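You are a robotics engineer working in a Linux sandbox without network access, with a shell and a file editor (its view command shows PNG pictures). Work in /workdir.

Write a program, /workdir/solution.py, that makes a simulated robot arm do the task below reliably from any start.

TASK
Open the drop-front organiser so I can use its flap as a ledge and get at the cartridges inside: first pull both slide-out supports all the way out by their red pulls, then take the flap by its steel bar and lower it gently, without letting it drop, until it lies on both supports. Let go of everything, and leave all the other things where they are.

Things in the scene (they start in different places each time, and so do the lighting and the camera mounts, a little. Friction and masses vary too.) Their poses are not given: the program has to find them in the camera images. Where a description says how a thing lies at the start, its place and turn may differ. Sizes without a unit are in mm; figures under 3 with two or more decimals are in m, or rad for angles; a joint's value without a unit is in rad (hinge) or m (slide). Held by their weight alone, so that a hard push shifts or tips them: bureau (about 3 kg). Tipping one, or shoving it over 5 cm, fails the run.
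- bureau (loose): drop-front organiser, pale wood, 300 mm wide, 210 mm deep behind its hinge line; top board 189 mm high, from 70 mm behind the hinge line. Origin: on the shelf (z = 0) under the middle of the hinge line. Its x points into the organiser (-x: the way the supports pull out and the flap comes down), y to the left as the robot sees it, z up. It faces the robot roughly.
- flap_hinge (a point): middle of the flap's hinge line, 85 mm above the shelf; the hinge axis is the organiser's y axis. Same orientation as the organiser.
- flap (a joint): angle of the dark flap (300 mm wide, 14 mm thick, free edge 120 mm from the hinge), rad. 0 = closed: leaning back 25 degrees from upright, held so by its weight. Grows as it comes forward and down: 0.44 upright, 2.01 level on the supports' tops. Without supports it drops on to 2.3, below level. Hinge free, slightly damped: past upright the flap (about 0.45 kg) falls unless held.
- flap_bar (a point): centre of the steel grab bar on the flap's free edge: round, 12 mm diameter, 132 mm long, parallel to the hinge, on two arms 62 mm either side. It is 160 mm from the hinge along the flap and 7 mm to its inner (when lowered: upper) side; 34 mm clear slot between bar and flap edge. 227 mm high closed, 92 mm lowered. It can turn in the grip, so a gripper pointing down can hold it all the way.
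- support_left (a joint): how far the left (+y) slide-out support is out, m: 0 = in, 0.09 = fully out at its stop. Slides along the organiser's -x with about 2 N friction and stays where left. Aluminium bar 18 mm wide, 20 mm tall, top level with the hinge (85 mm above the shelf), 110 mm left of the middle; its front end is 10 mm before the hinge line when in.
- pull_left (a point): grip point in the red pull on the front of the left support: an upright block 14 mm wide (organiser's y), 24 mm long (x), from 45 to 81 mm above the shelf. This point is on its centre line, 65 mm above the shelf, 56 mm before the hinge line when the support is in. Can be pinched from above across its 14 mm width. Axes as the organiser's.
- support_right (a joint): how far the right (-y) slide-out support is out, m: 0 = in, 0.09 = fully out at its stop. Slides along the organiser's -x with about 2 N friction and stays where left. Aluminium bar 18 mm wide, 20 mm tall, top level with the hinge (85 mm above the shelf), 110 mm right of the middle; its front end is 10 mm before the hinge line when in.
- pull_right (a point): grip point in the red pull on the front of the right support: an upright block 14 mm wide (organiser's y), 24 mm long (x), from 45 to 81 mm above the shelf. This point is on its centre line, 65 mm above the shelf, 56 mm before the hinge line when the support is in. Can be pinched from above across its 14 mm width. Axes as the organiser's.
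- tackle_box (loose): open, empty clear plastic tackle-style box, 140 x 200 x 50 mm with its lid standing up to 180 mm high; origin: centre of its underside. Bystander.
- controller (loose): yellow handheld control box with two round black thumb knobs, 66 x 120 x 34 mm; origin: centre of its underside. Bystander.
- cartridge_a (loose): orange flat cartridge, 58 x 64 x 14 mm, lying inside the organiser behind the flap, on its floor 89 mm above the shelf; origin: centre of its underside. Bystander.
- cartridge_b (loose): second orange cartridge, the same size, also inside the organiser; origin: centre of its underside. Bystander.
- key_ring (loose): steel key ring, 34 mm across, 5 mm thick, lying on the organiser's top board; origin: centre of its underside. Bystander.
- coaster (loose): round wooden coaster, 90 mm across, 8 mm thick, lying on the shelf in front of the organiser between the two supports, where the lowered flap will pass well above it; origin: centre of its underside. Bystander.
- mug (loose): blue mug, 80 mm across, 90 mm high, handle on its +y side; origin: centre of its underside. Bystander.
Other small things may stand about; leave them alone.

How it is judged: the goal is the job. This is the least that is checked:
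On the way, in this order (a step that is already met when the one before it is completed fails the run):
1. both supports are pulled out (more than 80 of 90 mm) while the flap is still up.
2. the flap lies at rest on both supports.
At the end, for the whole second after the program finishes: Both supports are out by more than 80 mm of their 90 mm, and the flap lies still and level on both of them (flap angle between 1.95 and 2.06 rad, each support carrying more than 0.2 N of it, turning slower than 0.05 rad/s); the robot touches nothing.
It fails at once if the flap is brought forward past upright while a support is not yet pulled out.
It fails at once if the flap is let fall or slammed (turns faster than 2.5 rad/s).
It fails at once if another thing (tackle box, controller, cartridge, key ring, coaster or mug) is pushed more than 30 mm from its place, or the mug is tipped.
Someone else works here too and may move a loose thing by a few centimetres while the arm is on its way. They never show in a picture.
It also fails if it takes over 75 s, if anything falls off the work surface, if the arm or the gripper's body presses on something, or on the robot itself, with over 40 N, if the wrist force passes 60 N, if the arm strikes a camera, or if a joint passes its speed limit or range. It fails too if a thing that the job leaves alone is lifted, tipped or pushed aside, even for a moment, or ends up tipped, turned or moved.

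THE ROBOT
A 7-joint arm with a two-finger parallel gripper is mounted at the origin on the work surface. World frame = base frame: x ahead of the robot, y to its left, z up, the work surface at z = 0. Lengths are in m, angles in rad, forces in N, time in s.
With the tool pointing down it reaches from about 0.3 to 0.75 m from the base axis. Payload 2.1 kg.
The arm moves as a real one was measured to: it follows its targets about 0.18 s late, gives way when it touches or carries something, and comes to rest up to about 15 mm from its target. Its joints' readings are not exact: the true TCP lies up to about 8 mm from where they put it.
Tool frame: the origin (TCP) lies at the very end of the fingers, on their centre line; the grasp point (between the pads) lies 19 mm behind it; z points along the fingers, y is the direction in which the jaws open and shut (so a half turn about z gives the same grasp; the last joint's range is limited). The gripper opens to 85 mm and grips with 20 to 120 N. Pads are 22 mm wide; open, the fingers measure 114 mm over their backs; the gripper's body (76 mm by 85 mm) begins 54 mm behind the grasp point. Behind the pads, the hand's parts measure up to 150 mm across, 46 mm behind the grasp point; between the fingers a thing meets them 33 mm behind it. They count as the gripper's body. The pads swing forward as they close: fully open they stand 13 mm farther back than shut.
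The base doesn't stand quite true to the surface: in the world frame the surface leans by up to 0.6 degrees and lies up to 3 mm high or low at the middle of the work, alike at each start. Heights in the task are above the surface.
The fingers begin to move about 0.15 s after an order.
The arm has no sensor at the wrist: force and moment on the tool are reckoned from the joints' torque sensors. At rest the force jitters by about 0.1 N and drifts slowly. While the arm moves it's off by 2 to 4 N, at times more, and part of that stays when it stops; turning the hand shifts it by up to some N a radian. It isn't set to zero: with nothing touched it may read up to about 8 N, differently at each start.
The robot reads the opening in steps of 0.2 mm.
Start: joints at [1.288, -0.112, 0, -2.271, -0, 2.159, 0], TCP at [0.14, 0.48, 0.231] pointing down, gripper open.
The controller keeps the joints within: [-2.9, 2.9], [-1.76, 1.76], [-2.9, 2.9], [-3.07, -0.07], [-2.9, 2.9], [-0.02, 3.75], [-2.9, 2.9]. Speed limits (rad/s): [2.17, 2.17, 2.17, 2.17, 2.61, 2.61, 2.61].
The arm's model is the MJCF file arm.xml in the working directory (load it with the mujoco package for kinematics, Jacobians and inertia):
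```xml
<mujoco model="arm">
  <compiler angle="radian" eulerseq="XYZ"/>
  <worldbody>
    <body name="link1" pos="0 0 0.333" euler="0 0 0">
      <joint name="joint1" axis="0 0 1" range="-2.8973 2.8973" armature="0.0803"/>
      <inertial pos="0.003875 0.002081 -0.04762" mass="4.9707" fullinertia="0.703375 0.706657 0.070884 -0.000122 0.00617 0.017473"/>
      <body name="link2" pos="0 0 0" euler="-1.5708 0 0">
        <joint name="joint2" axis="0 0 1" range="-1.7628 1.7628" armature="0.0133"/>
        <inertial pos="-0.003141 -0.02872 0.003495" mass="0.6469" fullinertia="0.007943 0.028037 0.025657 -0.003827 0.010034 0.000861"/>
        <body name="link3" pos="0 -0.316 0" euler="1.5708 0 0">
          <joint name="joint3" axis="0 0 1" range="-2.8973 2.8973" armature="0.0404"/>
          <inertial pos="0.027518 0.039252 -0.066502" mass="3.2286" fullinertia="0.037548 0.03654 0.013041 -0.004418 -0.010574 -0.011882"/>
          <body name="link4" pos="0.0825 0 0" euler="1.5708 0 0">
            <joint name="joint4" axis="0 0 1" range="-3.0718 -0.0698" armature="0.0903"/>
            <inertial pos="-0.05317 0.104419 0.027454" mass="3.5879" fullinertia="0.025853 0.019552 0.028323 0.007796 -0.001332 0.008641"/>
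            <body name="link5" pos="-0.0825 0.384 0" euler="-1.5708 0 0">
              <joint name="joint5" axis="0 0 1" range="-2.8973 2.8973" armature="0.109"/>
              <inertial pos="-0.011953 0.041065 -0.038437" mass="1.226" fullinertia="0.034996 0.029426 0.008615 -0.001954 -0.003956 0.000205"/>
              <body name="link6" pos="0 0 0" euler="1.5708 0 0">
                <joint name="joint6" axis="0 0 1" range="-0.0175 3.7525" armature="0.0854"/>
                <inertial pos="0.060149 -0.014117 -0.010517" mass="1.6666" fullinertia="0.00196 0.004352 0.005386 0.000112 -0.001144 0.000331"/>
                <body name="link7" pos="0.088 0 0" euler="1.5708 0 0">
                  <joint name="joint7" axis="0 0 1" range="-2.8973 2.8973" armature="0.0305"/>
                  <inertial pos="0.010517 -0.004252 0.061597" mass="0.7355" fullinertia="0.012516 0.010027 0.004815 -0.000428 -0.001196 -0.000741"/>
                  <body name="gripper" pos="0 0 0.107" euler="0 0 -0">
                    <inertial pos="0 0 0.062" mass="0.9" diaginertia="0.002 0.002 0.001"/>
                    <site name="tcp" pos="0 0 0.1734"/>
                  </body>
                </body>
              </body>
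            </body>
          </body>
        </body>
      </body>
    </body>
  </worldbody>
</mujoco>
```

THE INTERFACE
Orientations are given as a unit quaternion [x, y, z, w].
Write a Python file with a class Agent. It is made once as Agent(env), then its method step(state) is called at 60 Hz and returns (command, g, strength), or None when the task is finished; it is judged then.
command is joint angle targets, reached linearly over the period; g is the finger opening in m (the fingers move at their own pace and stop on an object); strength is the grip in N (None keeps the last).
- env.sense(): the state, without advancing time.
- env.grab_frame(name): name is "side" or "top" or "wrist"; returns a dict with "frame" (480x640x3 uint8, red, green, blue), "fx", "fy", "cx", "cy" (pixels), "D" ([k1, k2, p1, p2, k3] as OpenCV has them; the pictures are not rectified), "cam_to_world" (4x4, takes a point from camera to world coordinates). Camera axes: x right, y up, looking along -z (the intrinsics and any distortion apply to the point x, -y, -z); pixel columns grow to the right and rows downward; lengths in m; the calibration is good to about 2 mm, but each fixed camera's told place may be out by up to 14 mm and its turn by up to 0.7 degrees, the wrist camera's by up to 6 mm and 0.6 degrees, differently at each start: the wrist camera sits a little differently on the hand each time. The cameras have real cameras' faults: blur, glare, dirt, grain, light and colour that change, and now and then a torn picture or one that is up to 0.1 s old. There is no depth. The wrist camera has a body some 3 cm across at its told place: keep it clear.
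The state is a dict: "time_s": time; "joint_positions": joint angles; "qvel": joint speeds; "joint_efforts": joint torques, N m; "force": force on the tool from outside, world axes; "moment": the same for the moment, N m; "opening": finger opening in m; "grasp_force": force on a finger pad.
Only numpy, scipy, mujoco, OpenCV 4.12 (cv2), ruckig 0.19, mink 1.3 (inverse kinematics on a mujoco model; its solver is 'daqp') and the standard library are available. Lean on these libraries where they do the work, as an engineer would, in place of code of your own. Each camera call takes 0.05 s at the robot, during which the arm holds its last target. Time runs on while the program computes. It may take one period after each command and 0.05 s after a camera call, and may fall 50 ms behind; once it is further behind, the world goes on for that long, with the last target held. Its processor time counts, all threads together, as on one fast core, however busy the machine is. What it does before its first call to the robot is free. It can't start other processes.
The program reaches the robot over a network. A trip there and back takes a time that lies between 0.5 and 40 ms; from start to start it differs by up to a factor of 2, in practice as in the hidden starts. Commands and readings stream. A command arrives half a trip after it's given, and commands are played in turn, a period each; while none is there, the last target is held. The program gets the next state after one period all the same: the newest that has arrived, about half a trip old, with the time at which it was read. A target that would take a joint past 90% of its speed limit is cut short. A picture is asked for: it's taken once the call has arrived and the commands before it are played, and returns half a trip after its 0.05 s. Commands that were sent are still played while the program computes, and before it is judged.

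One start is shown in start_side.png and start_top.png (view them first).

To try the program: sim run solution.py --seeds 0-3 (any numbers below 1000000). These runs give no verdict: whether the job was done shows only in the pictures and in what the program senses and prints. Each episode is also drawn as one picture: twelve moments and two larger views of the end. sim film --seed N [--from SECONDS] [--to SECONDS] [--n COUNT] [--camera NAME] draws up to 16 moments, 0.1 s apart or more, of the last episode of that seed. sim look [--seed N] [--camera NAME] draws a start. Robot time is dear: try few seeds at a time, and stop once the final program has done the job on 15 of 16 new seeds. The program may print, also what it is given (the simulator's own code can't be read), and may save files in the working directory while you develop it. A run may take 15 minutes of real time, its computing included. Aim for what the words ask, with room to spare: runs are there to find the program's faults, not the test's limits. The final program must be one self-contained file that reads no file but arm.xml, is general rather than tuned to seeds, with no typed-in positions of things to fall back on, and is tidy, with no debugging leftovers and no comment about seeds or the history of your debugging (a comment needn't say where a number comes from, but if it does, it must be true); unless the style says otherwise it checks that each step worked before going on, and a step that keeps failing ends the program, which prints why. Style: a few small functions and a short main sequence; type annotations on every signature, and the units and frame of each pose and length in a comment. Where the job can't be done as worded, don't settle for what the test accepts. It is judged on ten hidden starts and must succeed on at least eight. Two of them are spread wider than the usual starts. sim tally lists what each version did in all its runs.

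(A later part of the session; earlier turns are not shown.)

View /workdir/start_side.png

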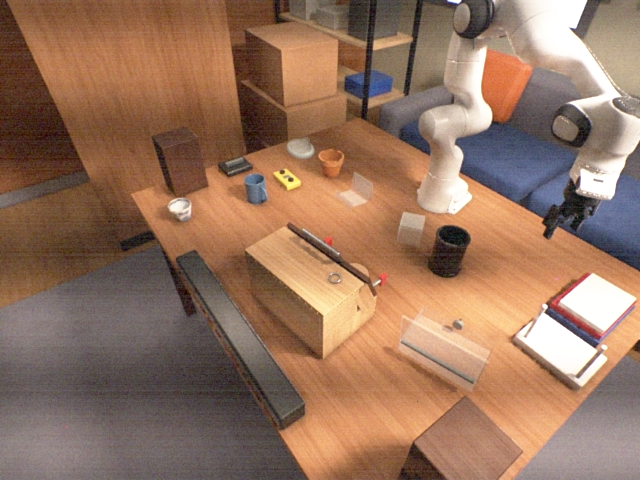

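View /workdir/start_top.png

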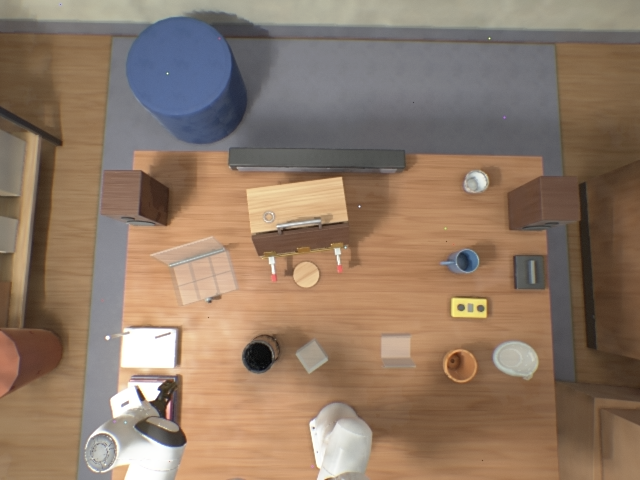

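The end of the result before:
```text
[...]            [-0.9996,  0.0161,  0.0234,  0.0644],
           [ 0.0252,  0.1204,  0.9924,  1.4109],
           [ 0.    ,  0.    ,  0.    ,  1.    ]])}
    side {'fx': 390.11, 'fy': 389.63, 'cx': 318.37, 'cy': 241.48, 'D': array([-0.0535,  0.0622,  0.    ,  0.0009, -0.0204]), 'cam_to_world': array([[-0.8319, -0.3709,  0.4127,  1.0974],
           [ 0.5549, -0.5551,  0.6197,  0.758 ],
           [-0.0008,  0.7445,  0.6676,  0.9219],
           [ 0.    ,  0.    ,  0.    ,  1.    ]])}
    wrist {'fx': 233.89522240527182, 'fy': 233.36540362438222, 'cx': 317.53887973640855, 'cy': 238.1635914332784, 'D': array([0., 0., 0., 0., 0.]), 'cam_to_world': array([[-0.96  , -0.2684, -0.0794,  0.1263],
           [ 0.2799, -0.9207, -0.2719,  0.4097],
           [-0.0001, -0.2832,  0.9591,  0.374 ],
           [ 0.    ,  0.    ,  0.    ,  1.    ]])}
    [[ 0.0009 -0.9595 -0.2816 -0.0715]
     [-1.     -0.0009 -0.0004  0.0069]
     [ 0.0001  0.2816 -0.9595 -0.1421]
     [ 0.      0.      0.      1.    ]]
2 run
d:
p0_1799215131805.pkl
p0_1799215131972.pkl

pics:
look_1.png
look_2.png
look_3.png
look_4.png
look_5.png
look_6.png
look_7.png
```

```bash
cd /workdir; for s in $(seq 7 36); do f=$(sim look --seed $s --camera top | cut -d' ' -f2); cp $f d/top_$s.png; done; for s in 1 2 3 4 5 6; do cp pics/look_$s.png d/top_$s.png; done; python -c "
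import cv2,numpy as np
im=[cv2.imread(f'd/top_{i}.png')[130:370,160:480] for i in range(1,37)]
cv2.imwrite('m.png',np.vstack([np.hstack(im[i:i+6]) for i in range(0,36,6)]))"
```

View /workdir/m.png

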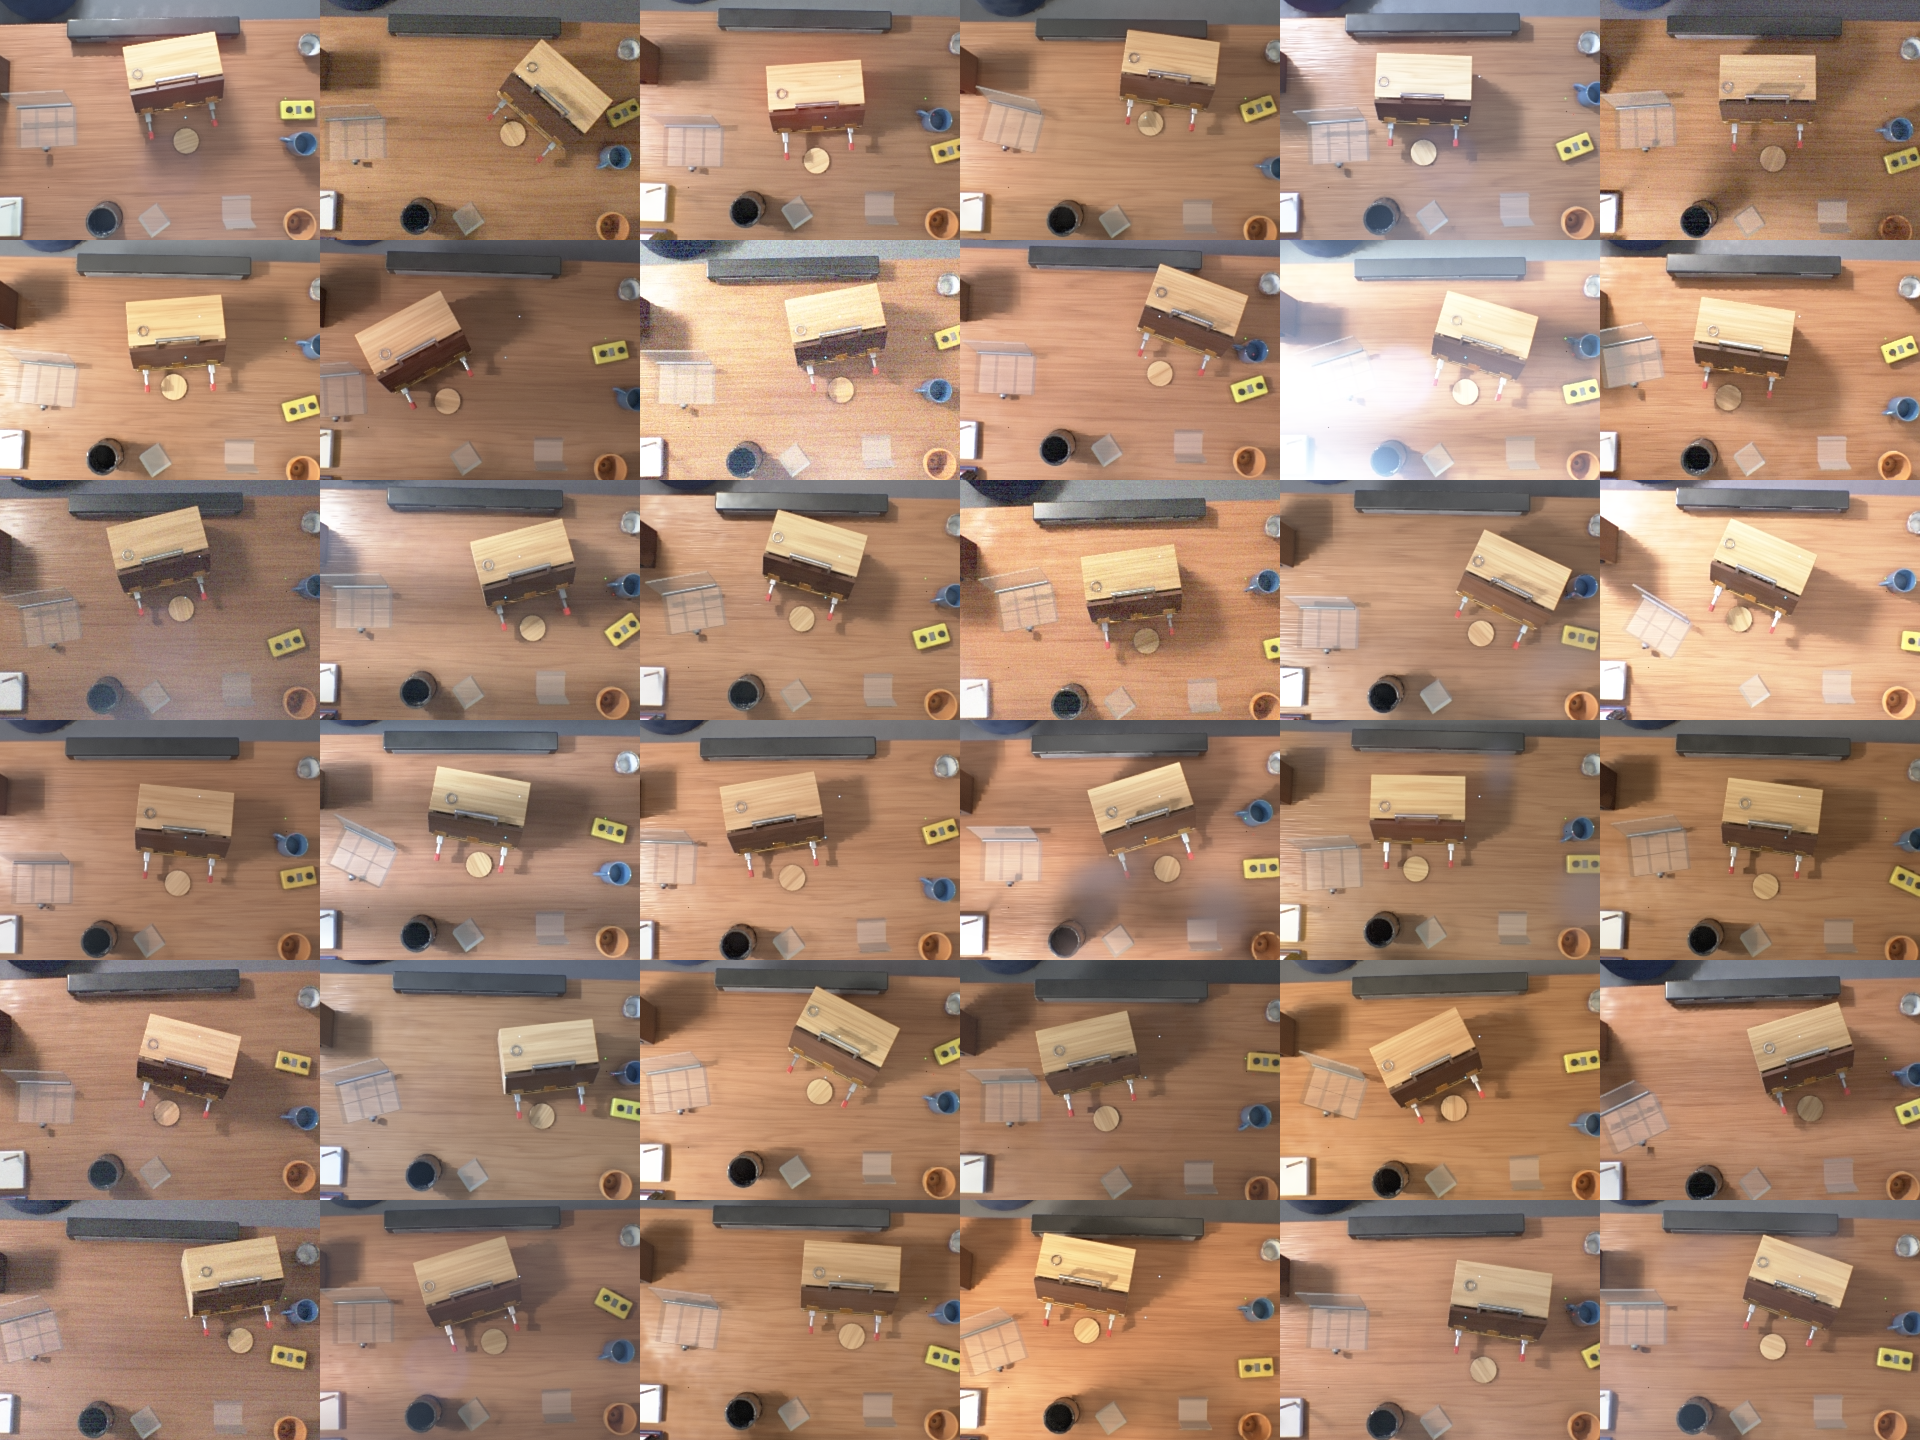

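```bash
cd /workdir; cat > vis.py <<'E'
import numpy as np, cv2
def rot(yaw):
    c,s=np.cos(yaw),np.sin(yaw); return np.array([[c,-s,0],[s,c,0],[0,0,1.]])
def project(shot,pts):
    T=np.asarray(shot['cam_to_world']); p=(pts-T[:3,3])@T[:3,:3]
    x,y=p[...,0]/-p[...,2],p[...,1]/p[...,2]
    k1,k2,p1,p2,k3=shot['D']; r=x*x+y*y; f=1+r*(k1+r*(k2+r*k3))
    return np.stack([shot['fx']*x*f+shot['cx'],shot['fy']*y*f+shot['cy']],-1)
def sample(img,px):
    sh=px.shape[:-1]; px=px.astype(np.float32).reshape(-1,px.shape[-2],2)
    return cv2.remap(img,px,None,cv2.INTER_LINEAR,borderMode=cv2.BORDER_REPLICATE).reshape(sh)
def patch(xs,ys,z): return np.array([[x,y,z] for x in xs for y in ys])
YS=np.linspace(-.135,.135,7)
BOARD=patch([.10,.145,.195],YS,.189)
FLAP=np.array([[d*np.sin(.436),y,.085+d*np.cos(.436)] for d in(.025,.06,.10) for y in YS])
AROUND=np.vstack([patch([.02,.05],[-.19,.19],.14),patch([.10,.145,.195],[-.18,.18],.189),patch([-.035],[-.15,-.07,.07,.15],.085)])
PULLS=patch([-.056],[-.11,.11],.08)
PTS=np.vstack([BOARD,FLAP,AROUND]); TPL=np.r_[np.ones(len(BOARD)),-np.ones(len(FLAP)),np.zeros(len(AROUND))]
TPL=(TPL-TPL.mean());TPL/=np.linalg.norm(TPL)
def coarse(shot):
    img=cv2.GaussianBlur(shot['frame'].astype(np.float32),(0,0),1.2)
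    L=np.log(img[...,1]+10)
    def search(xs,ys,yaws):
        o=patch(xs,ys,0); best=(-9,None)
        for a in yaws:
            v=sample(L,project(shot,o[:,None]+PTS@rot(a).T)); v-=v.mean(1,keepdims=True)
            s=v@TPL/np.sqrt((v*v).sum(1)+0.3); i=s.argmax()
            if s[i]>best[0]: best=(s[i],np.array([*o[i,:2],a]))
        return best
    s,p=search(np.arange(.35,.78,.015),np.arange(-.4,.4,.02),np.radians(np.arange(-63,64,7)))
    d=np.linspace(-1,1,11)
    return search(p[0]+.02*d,p[1]+.03*d,p[2]+.12*d)
E
cat > t1.py <<'E'
from vis import *
import pickle,glob,time
st,fr=pickle.load(open(sorted(glob.glob('d/p0*'))[0],'rb'));shot=fr['top'];out=[]
for i in range(1,37):
    im=cv2.imread(f'd/top_{i}.png');shot['frame']=im[...,::-1].copy();t=time.time();s,p=coarse(shot)
    print(i,round(s,2),p.round(3),round(time.time()-t,2))
    for u in project(shot,np.vstack([PULLS,BOARD[[0,6,14,20]]])@rot(p[2]).T+[*p[:2],0]): cv2.circle(im,tuple(u.round().astype(int)),3,(0,255,0),1)
    out.append(im[130:370,160:480])
cv2.imwrite('m.png',np.vstack([np.hstack(out[i:i+6]) for i in range(0,36,6)]))
E
python t1.py
```

View /workdir/m.png

```text
1 0.96 [0.605 0.014 0.194] 0.13
2 0.92 [ 0.553 -0.1   -0.757] 0.07
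3 0.96 [0.53  0.014 0.048] 0.08
4 0.94 [ 0.616 -0.066 -0.146] 0.07
5 0.96 [ 0.556  0.14  -0.048] 0.08
6 0.89 [ 0.556  0.054 -0.048] 0.07
7 0.95 [0.541 0.014 0.072] 0.07
8 0.97 [0.522 0.246 0.489] 0.07
9 0.95 [ 0.568 -0.054  0.17 ] 0.09
10 0.93 [ 0.616 -0.126 -0.391] 0.1
11 0.88 [ 0.537 -0.026 -0.343] 0.09
12 0.94 [ 0.527  0.152 -0.17 ] 0.08
13 0.95 [0.62  0.054 0.22 ] 0.08
14 0.95 [ 0.571 -0.088  0.244] 0.08
15 0.96 [ 0.605  0.066 -0.316] 0.08
16 0.93 [0.504 0.026 0.122] 0.08
17 0.87 [ 0.522 -0.118 -0.465] 0.08
18 0.92 [ 0.568  0.112 -0.415] 0.08
19 0.93 [ 0.511  0.014 -0.122] 0.08
20 0.91 [ 0.567  0.102 -0.22 ] 0.08
21 0.94 [0.541 0.146 0.196] 0.08
22 0.92 [ 0.564 -0.026  0.244] 0.08
23 0.95 [ 0.556  0.148 -0.05 ] 0.08
24 0.94 [ 0.53  0.06 -0.17] 0.07
25 0.96 [ 0.53   0.02  -0.268] 0.08
26 0.96 [ 0.522 -0.148  0.098] 0.08
27 0.85 [ 0.602 -0.014 -0.513] 0.08
28 0.92 [0.545 0.154 0.196] 0.08
29 0.96 [0.534 0.074 0.441] 0.07
30 0.95 [ 0.553 -0.08   0.268] 0.08
31 0.97 [ 0.594 -0.18   0.146] 0.07
32 0.95 [0.579 0.086 0.268] 0.08
33 0.93 [ 0.59  -0.086 -0.098] 0.09
34 0.91 [ 0.609  0.214 -0.196] 0.1
35 0.95 [ 0.515 -0.1   -0.17 ] 0.11
36 0.94 [ 0.575 -0.012 -0.319] 0.08
```

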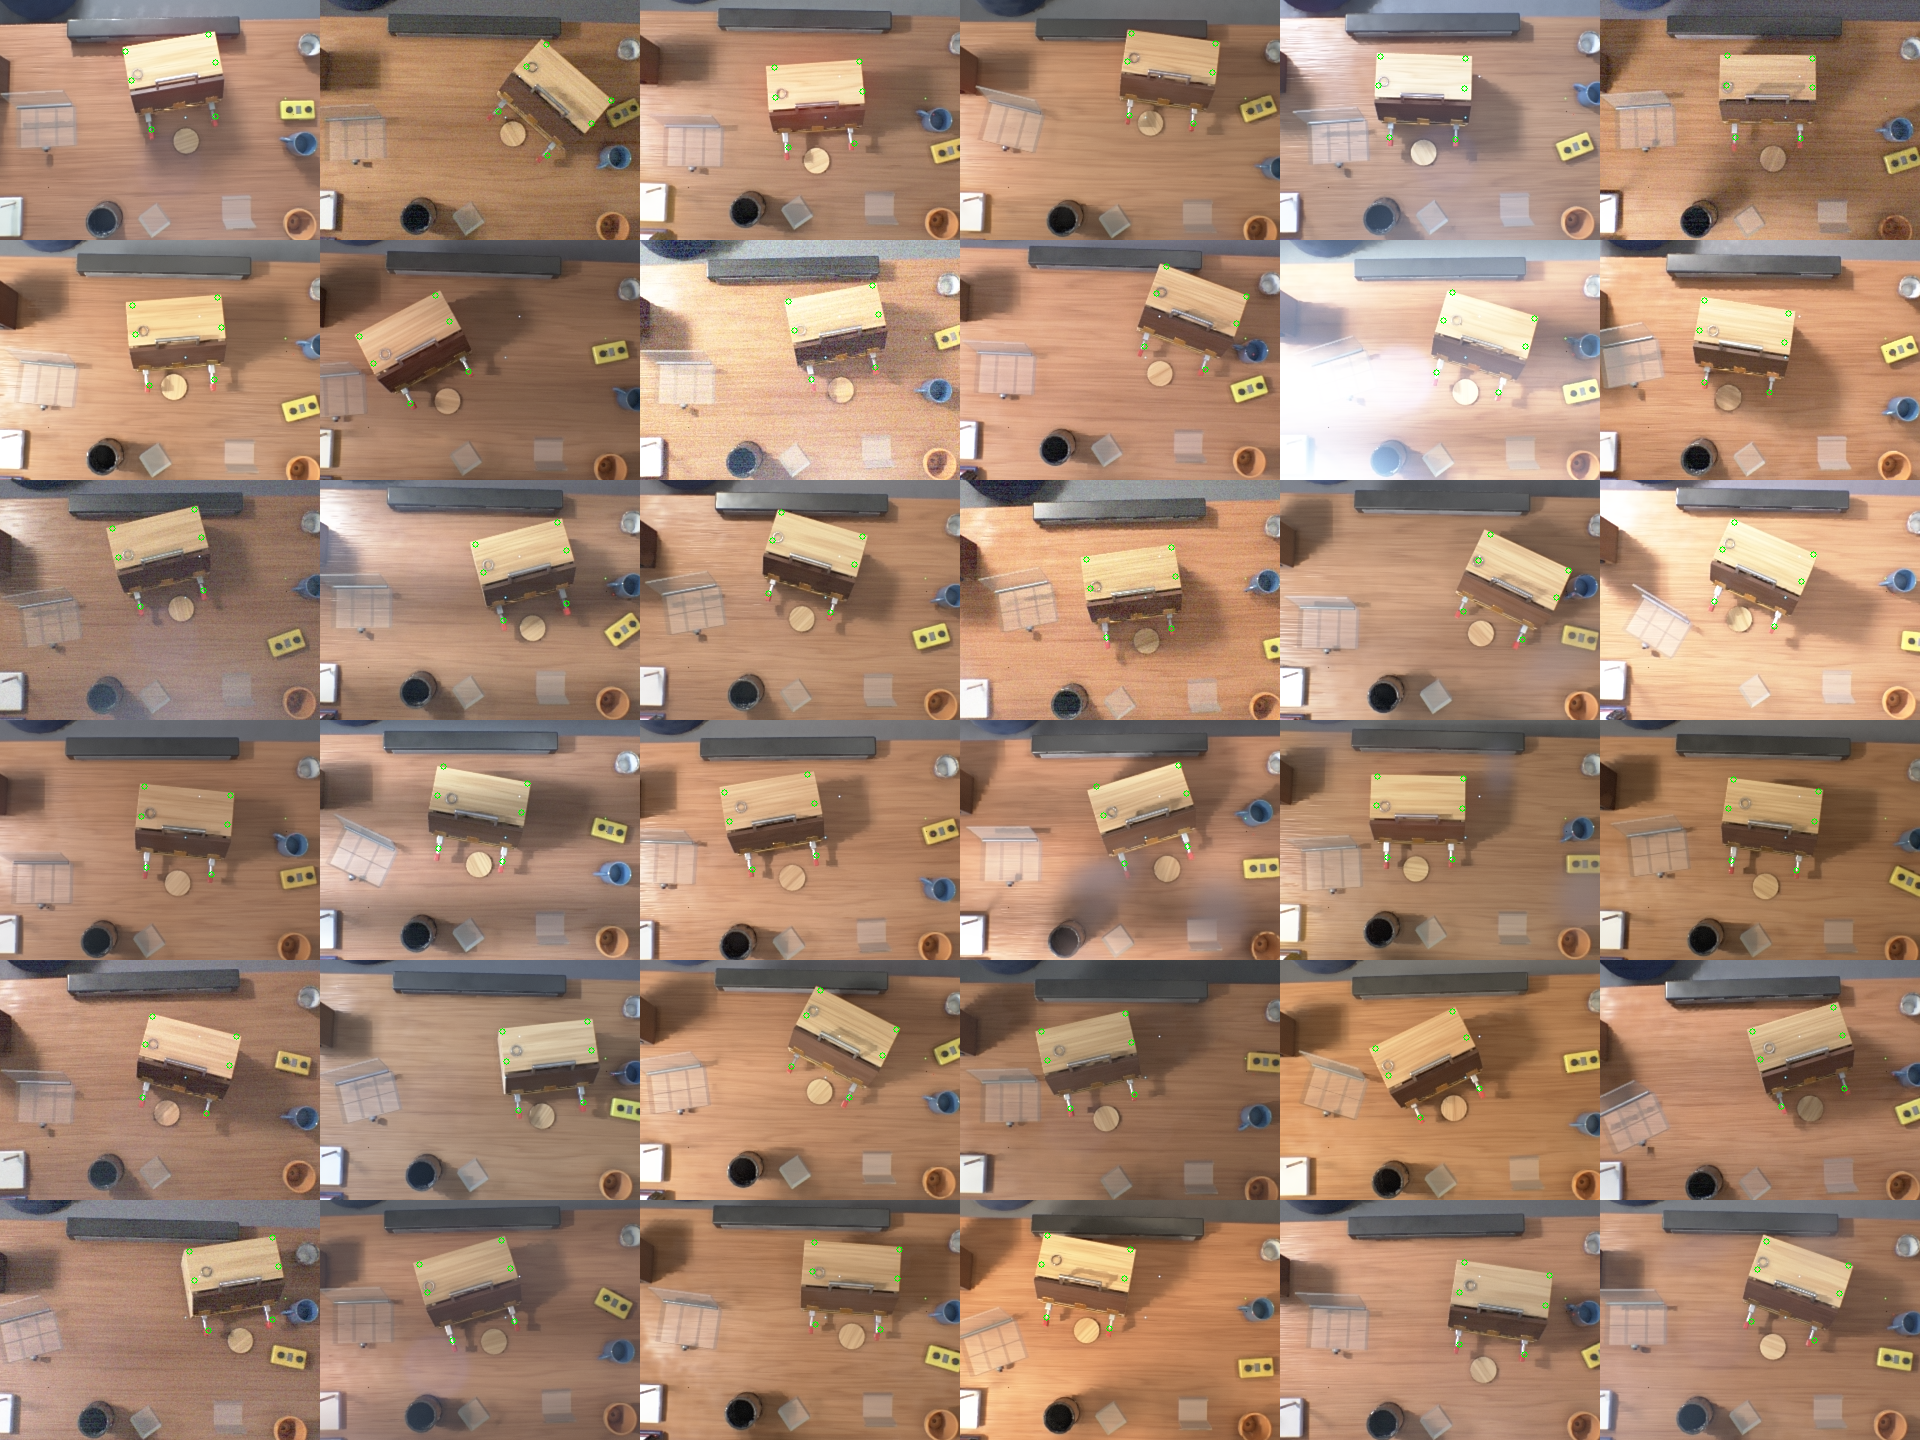

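```bash
cd /workdir; (cat vis.py; cat <<'E'
import mujoco, mink, pickle, time
def tool_R(yaw): return rot(yaw)@np.diag([1.,-1,-1])
class Agent:
    def __init__(s,env):
        s.env=env; s.m=mujoco.MjModel.from_xml_path('arm.xml'); s.cfg=mink.Configuration(s.m); s.d=mujoco.MjData(s.m)
        s.task=mink.FrameTask('tcp','site',1.,.5); s.post=mink.PostureTask(s.m,cost=[0,0,.02,0,0,0,0]); s.post.set_target(np.zeros(7))
        s.log=[];s.shots=[];s.g=.085;s.gen=s.main()
    def fk(s,q):
        s.d.qpos[:]=q;mujoco.mj_kinematics(s.m,s.d);R=s.d.site_xmat[0].reshape(3,3)
        return np.r_[s.d.site_xpos[0],np.arctan2(R[1,0],R[0,0])]
    def ik(s,p):
        s.task.set_target(mink.SE3.from_rotation_and_translation(mink.SO3.from_matrix(tool_R(p[3])),p[:3]))
        for _ in range(2): s.cfg.integrate_inplace(mink.solve_ik(s.cfg,[s.task,s.post],1.,'daqp',1e-6),1.)
        return s.cfg.q.copy()
    def move(s,p,T,hold=1.):
        a=s.p.copy();n=int(T*60)
        for i in range(n+int(hold*60)):
            u=min(1,(i+1)/n);u=u**3*(10-15*u+6*u*u);s.p=a+(p-a)*u
            yield s.ik(s.p)
    def snap(s,n): 
        s.shots.append((n,s.st,s.env.grab_frame('wrist')))
    def main(s):
        q=s.st['joint_positions'];s.cfg.update(q);s.p=s.fk(q)
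        top=s.env.grab_frame('top');sc,o=coarse(top);s.o=o;print(sc,o)
        P=lambda x,y,z,a=0:np.r_[rot(o[2])@[x,y,z]+[o[0],o[1],0],o[2]+a]
        yield from s.move(s.p+[0,0,.09,0],.8,0)
        yield from s.move(P(-.08,0,.30),2.5);s.snap('hi')
        yield from s.move(P(-.06,0,.17),1);s.snap('lo')
        s.g=.045
        yield from s.move(P(-.056,.11,.115),1);s.snap('left')
        yield from s.move(P(-.146,.11,.115),1.5)
        yield from s.move(P(-.056,-.11,.115),1.5);s.snap('right')
        s.g=0
        yield from s.move(P(-.06,0,.29),1.2);s.snap('shut')
        s.g=.04
        yield from s.move(P(.074,0,.27,np.pi/2),1.6);s.snap('bar')
        yield from s.move(P(-.1,0,.2,np.pi/2),1.6);s.snap('mid')
        pickle.dump((o,s.log,s.shots),open(f'd/p1_{int(time.time())}.pkl','wb'))
    def step(s,st):
        s.st=st;q=next(s.gen,None)
        if q is None: return None
        s.log.append((st,q,s.p.copy(),s.fk(st['joint_positions'])));return q,s.g,None
E
) > probe1.py; sim run probe1.py --seeds 9; sim run probe1.py --seeds 8; python -c "
import pickle,glob,cv2,numpy as np
for k,f in enumerate(sorted(glob.glob('d/p1*'))):
    o,log,sh=pickle.load(open(f,'rb'));im=[s[2]['frame'][...,::-1] for s in sh];im+=[im[0]*0]*2
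    cv2.imwrite(f'm{k}.png',np.vstack([np.hstack(im[i:i+3]) for i in (0,3,6)]))
"
```

View /workdir/m0.png

View /workdir/m1.png

```text
seed 9: ran (22.65 s)
  peaks (forces smoothed over 0.04 s; joint_speed as a share of its limit): {'wrist_N': 1.69, 'joint_speed': 0.64}
  printed:
    0.9410559893539349 [ 0.59      -0.074      0.1723461]
seed 9 drawn, picture: /workdir/pics/film_3_9.png
1 run
seed 8: ran (22.62 s)
  peaks (forces smoothed over 0.04 s; joint_speed as a share of its limit): {'wrist_N': 1.67, 'joint_speed': 0.66}
  printed:
    0.9649925496211849 [0.523      0.206      0.51269219]
seed 8 drawn, picture: /workdir/pics/film_4_8.png
1 run
```

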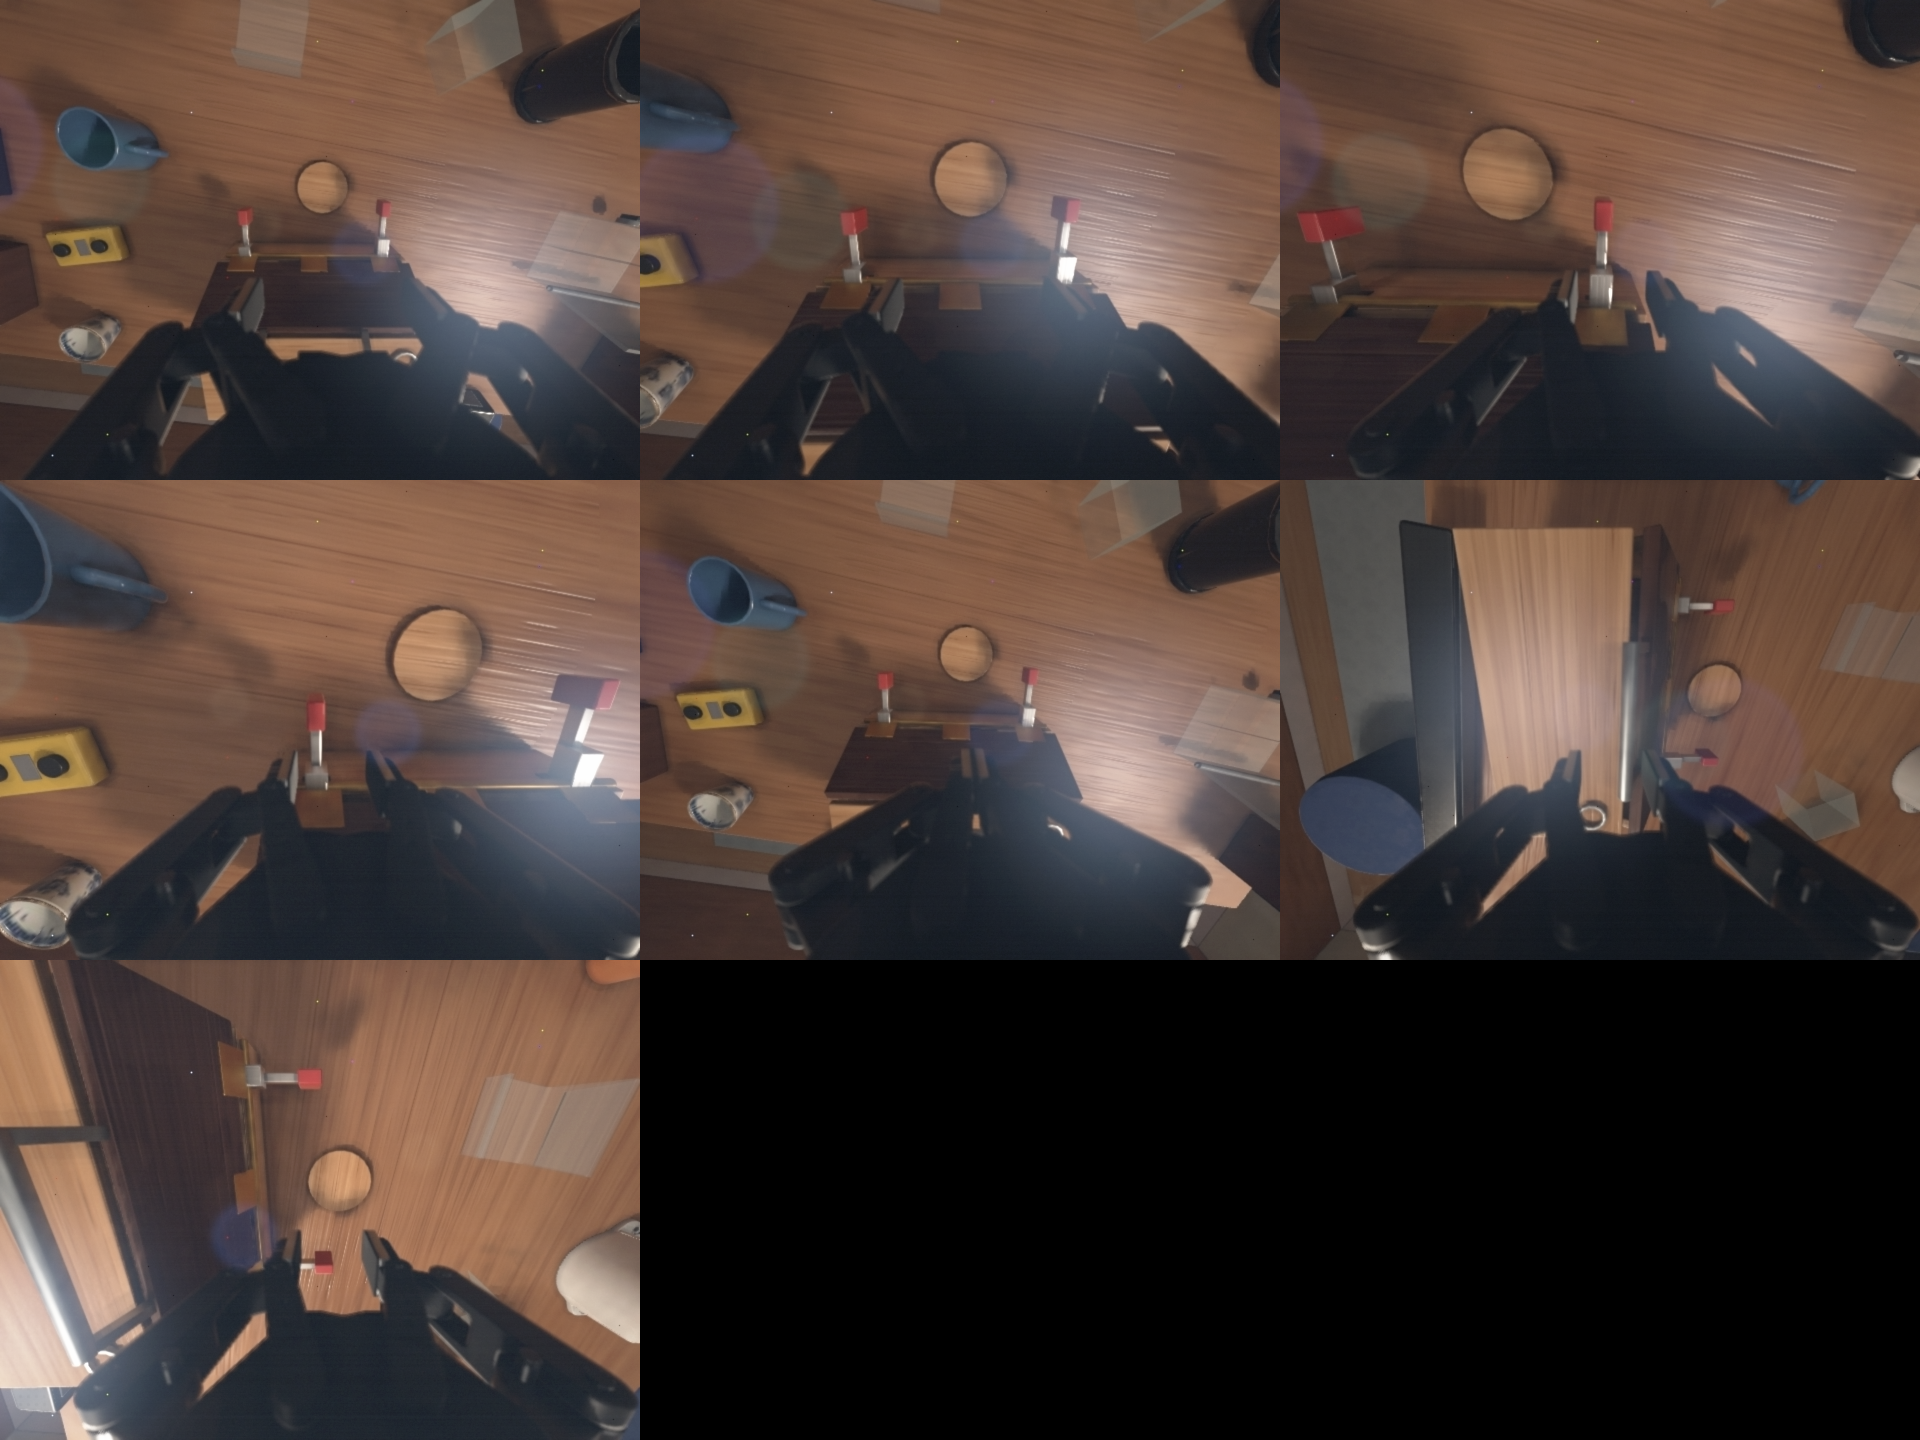

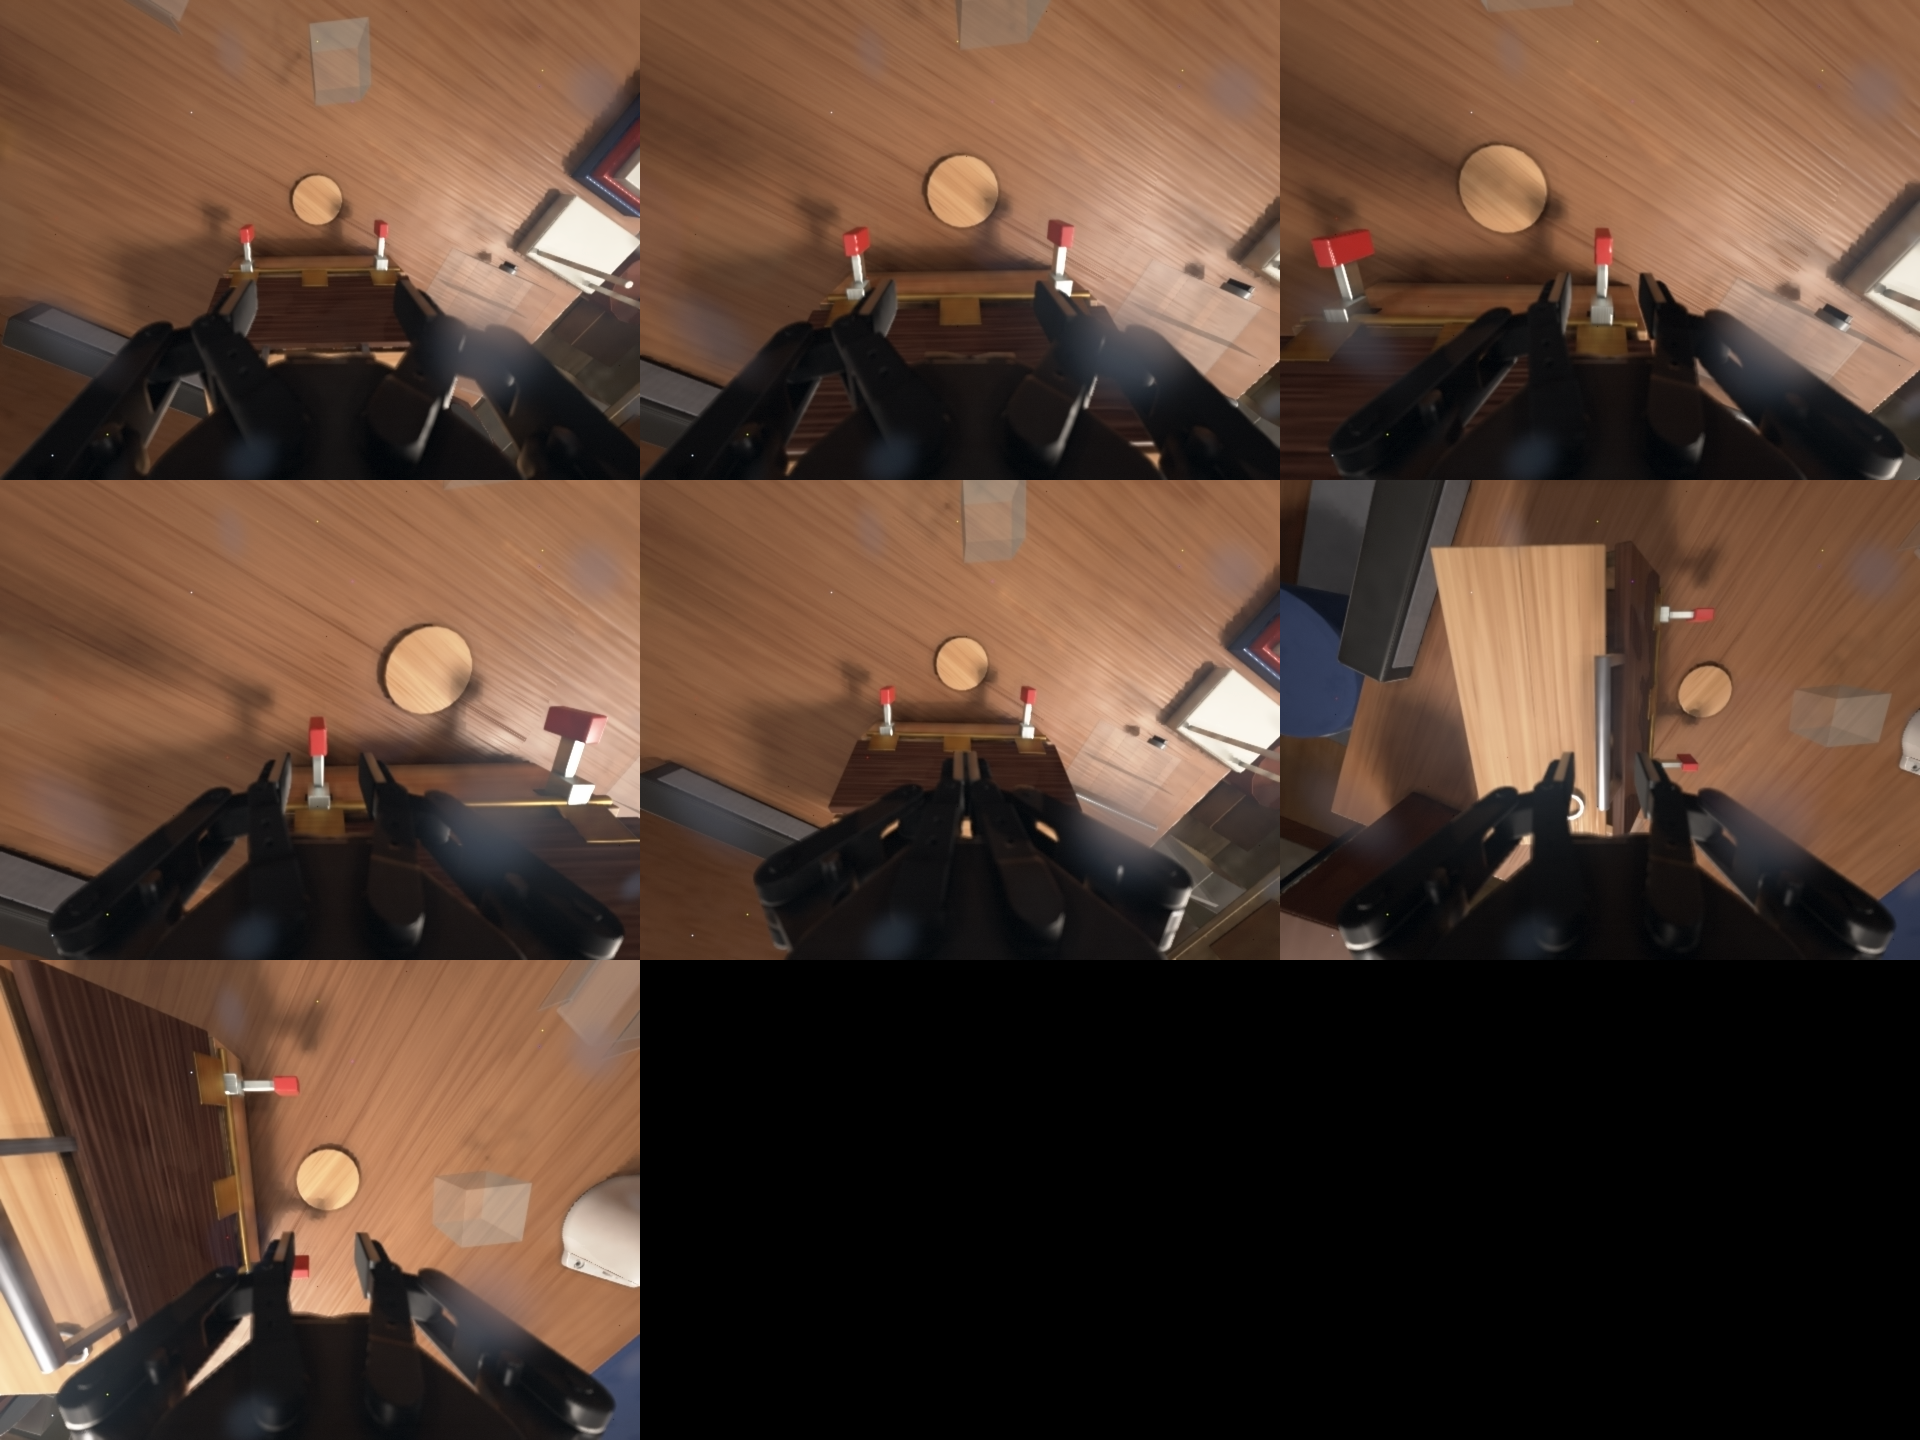

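```bash
cd /workdir; python -c "import matplotlib" ; cat > plot.py <<'E'
import cv2,numpy as np
def plot(t,series,fn,W=1800,H=220):
    rows=[]
    for name,Y in series:
        Y=np.asarray(Y).reshape(len(t),-1);im=np.full((H,W,3),255,np.uint8);lo,hi=Y.min(),Y.max()+1e-9
        X=lambda t_:50+(t_-t[0])/(t[-1]-t[0])*(W-60);F=lambda y:H-10-(y-lo)/(hi-lo)*(H-25)
        for s in range(int(t[0])+1,int(t[-1])+1): cv2.line(im,(int(X(s)),0),(int(X(s)),H),(230,)*3);cv2.putText(im,str(s),(int(X(s)),H-2),0,.35,(0,0,0))
        stp=10**np.floor(np.log10((hi-lo)/2));stp*=1 if (hi-lo)/stp<8 else 2
        for y in np.arange(np.ceil(lo/stp)*stp,hi,stp): cv2.line(im,(50,int(F(y))),(W,int(F(y))),(215,)*3);cv2.putText(im,f'{y:.3g}',(0,int(F(y))+4),0,.4,(0,0,0))
        for k in range(Y.shape[1]): cv2.polylines(im,[np.c_[X(t),F(Y[:,k])].round().astype(np.int32)],False,[(0,0,255),(0,160,0),(255,0,0),(0,0,0),(200,0,200),(0,170,220),(160,160,0)][k],1,cv2.LINE_AA)
        cv2.putText(im,name,(60,14),0,.5,(0,0,0));rows.append(im)
    cv2.imwrite(fn,np.vstack(rows))
E
python -c "
import pickle,glob,numpy as np
from plot import plot
f=sorted(glob.glob('d/p1*'))[0]
o,log,sh=pickle.load(open(f,'rb'))
t=np.array([l[0]['time_s'] for l in log]);q=np.array([l[0]['joint_positions'] for l in log]);qc=np.array([l[1] for l in log]);p=np.array([l[2] for l in log]);pm=np.array([l[3] for l in log])
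D=lambda a:a[np.maximum(np.arange(len(a))-11,0)]
plot(t,[('p',p[:,:3]),('err mm',(pm-D(p))[:,:3]*1e3),('qerr',(q-D(qc))*1e3),('F',[l[0]['force'] for l in log]),('open',[l[0]['opening'] for l in log]),('dt',np.diff(t,prepend=0).clip(0,.1))],'m.png')
"
```

View /workdir/m.png

```text
Traceback (most recent call last):
  File "<string>", line 1, in <module>
    import matplotlib
ModuleNotFoundError: No module named 'matplotlib'
```

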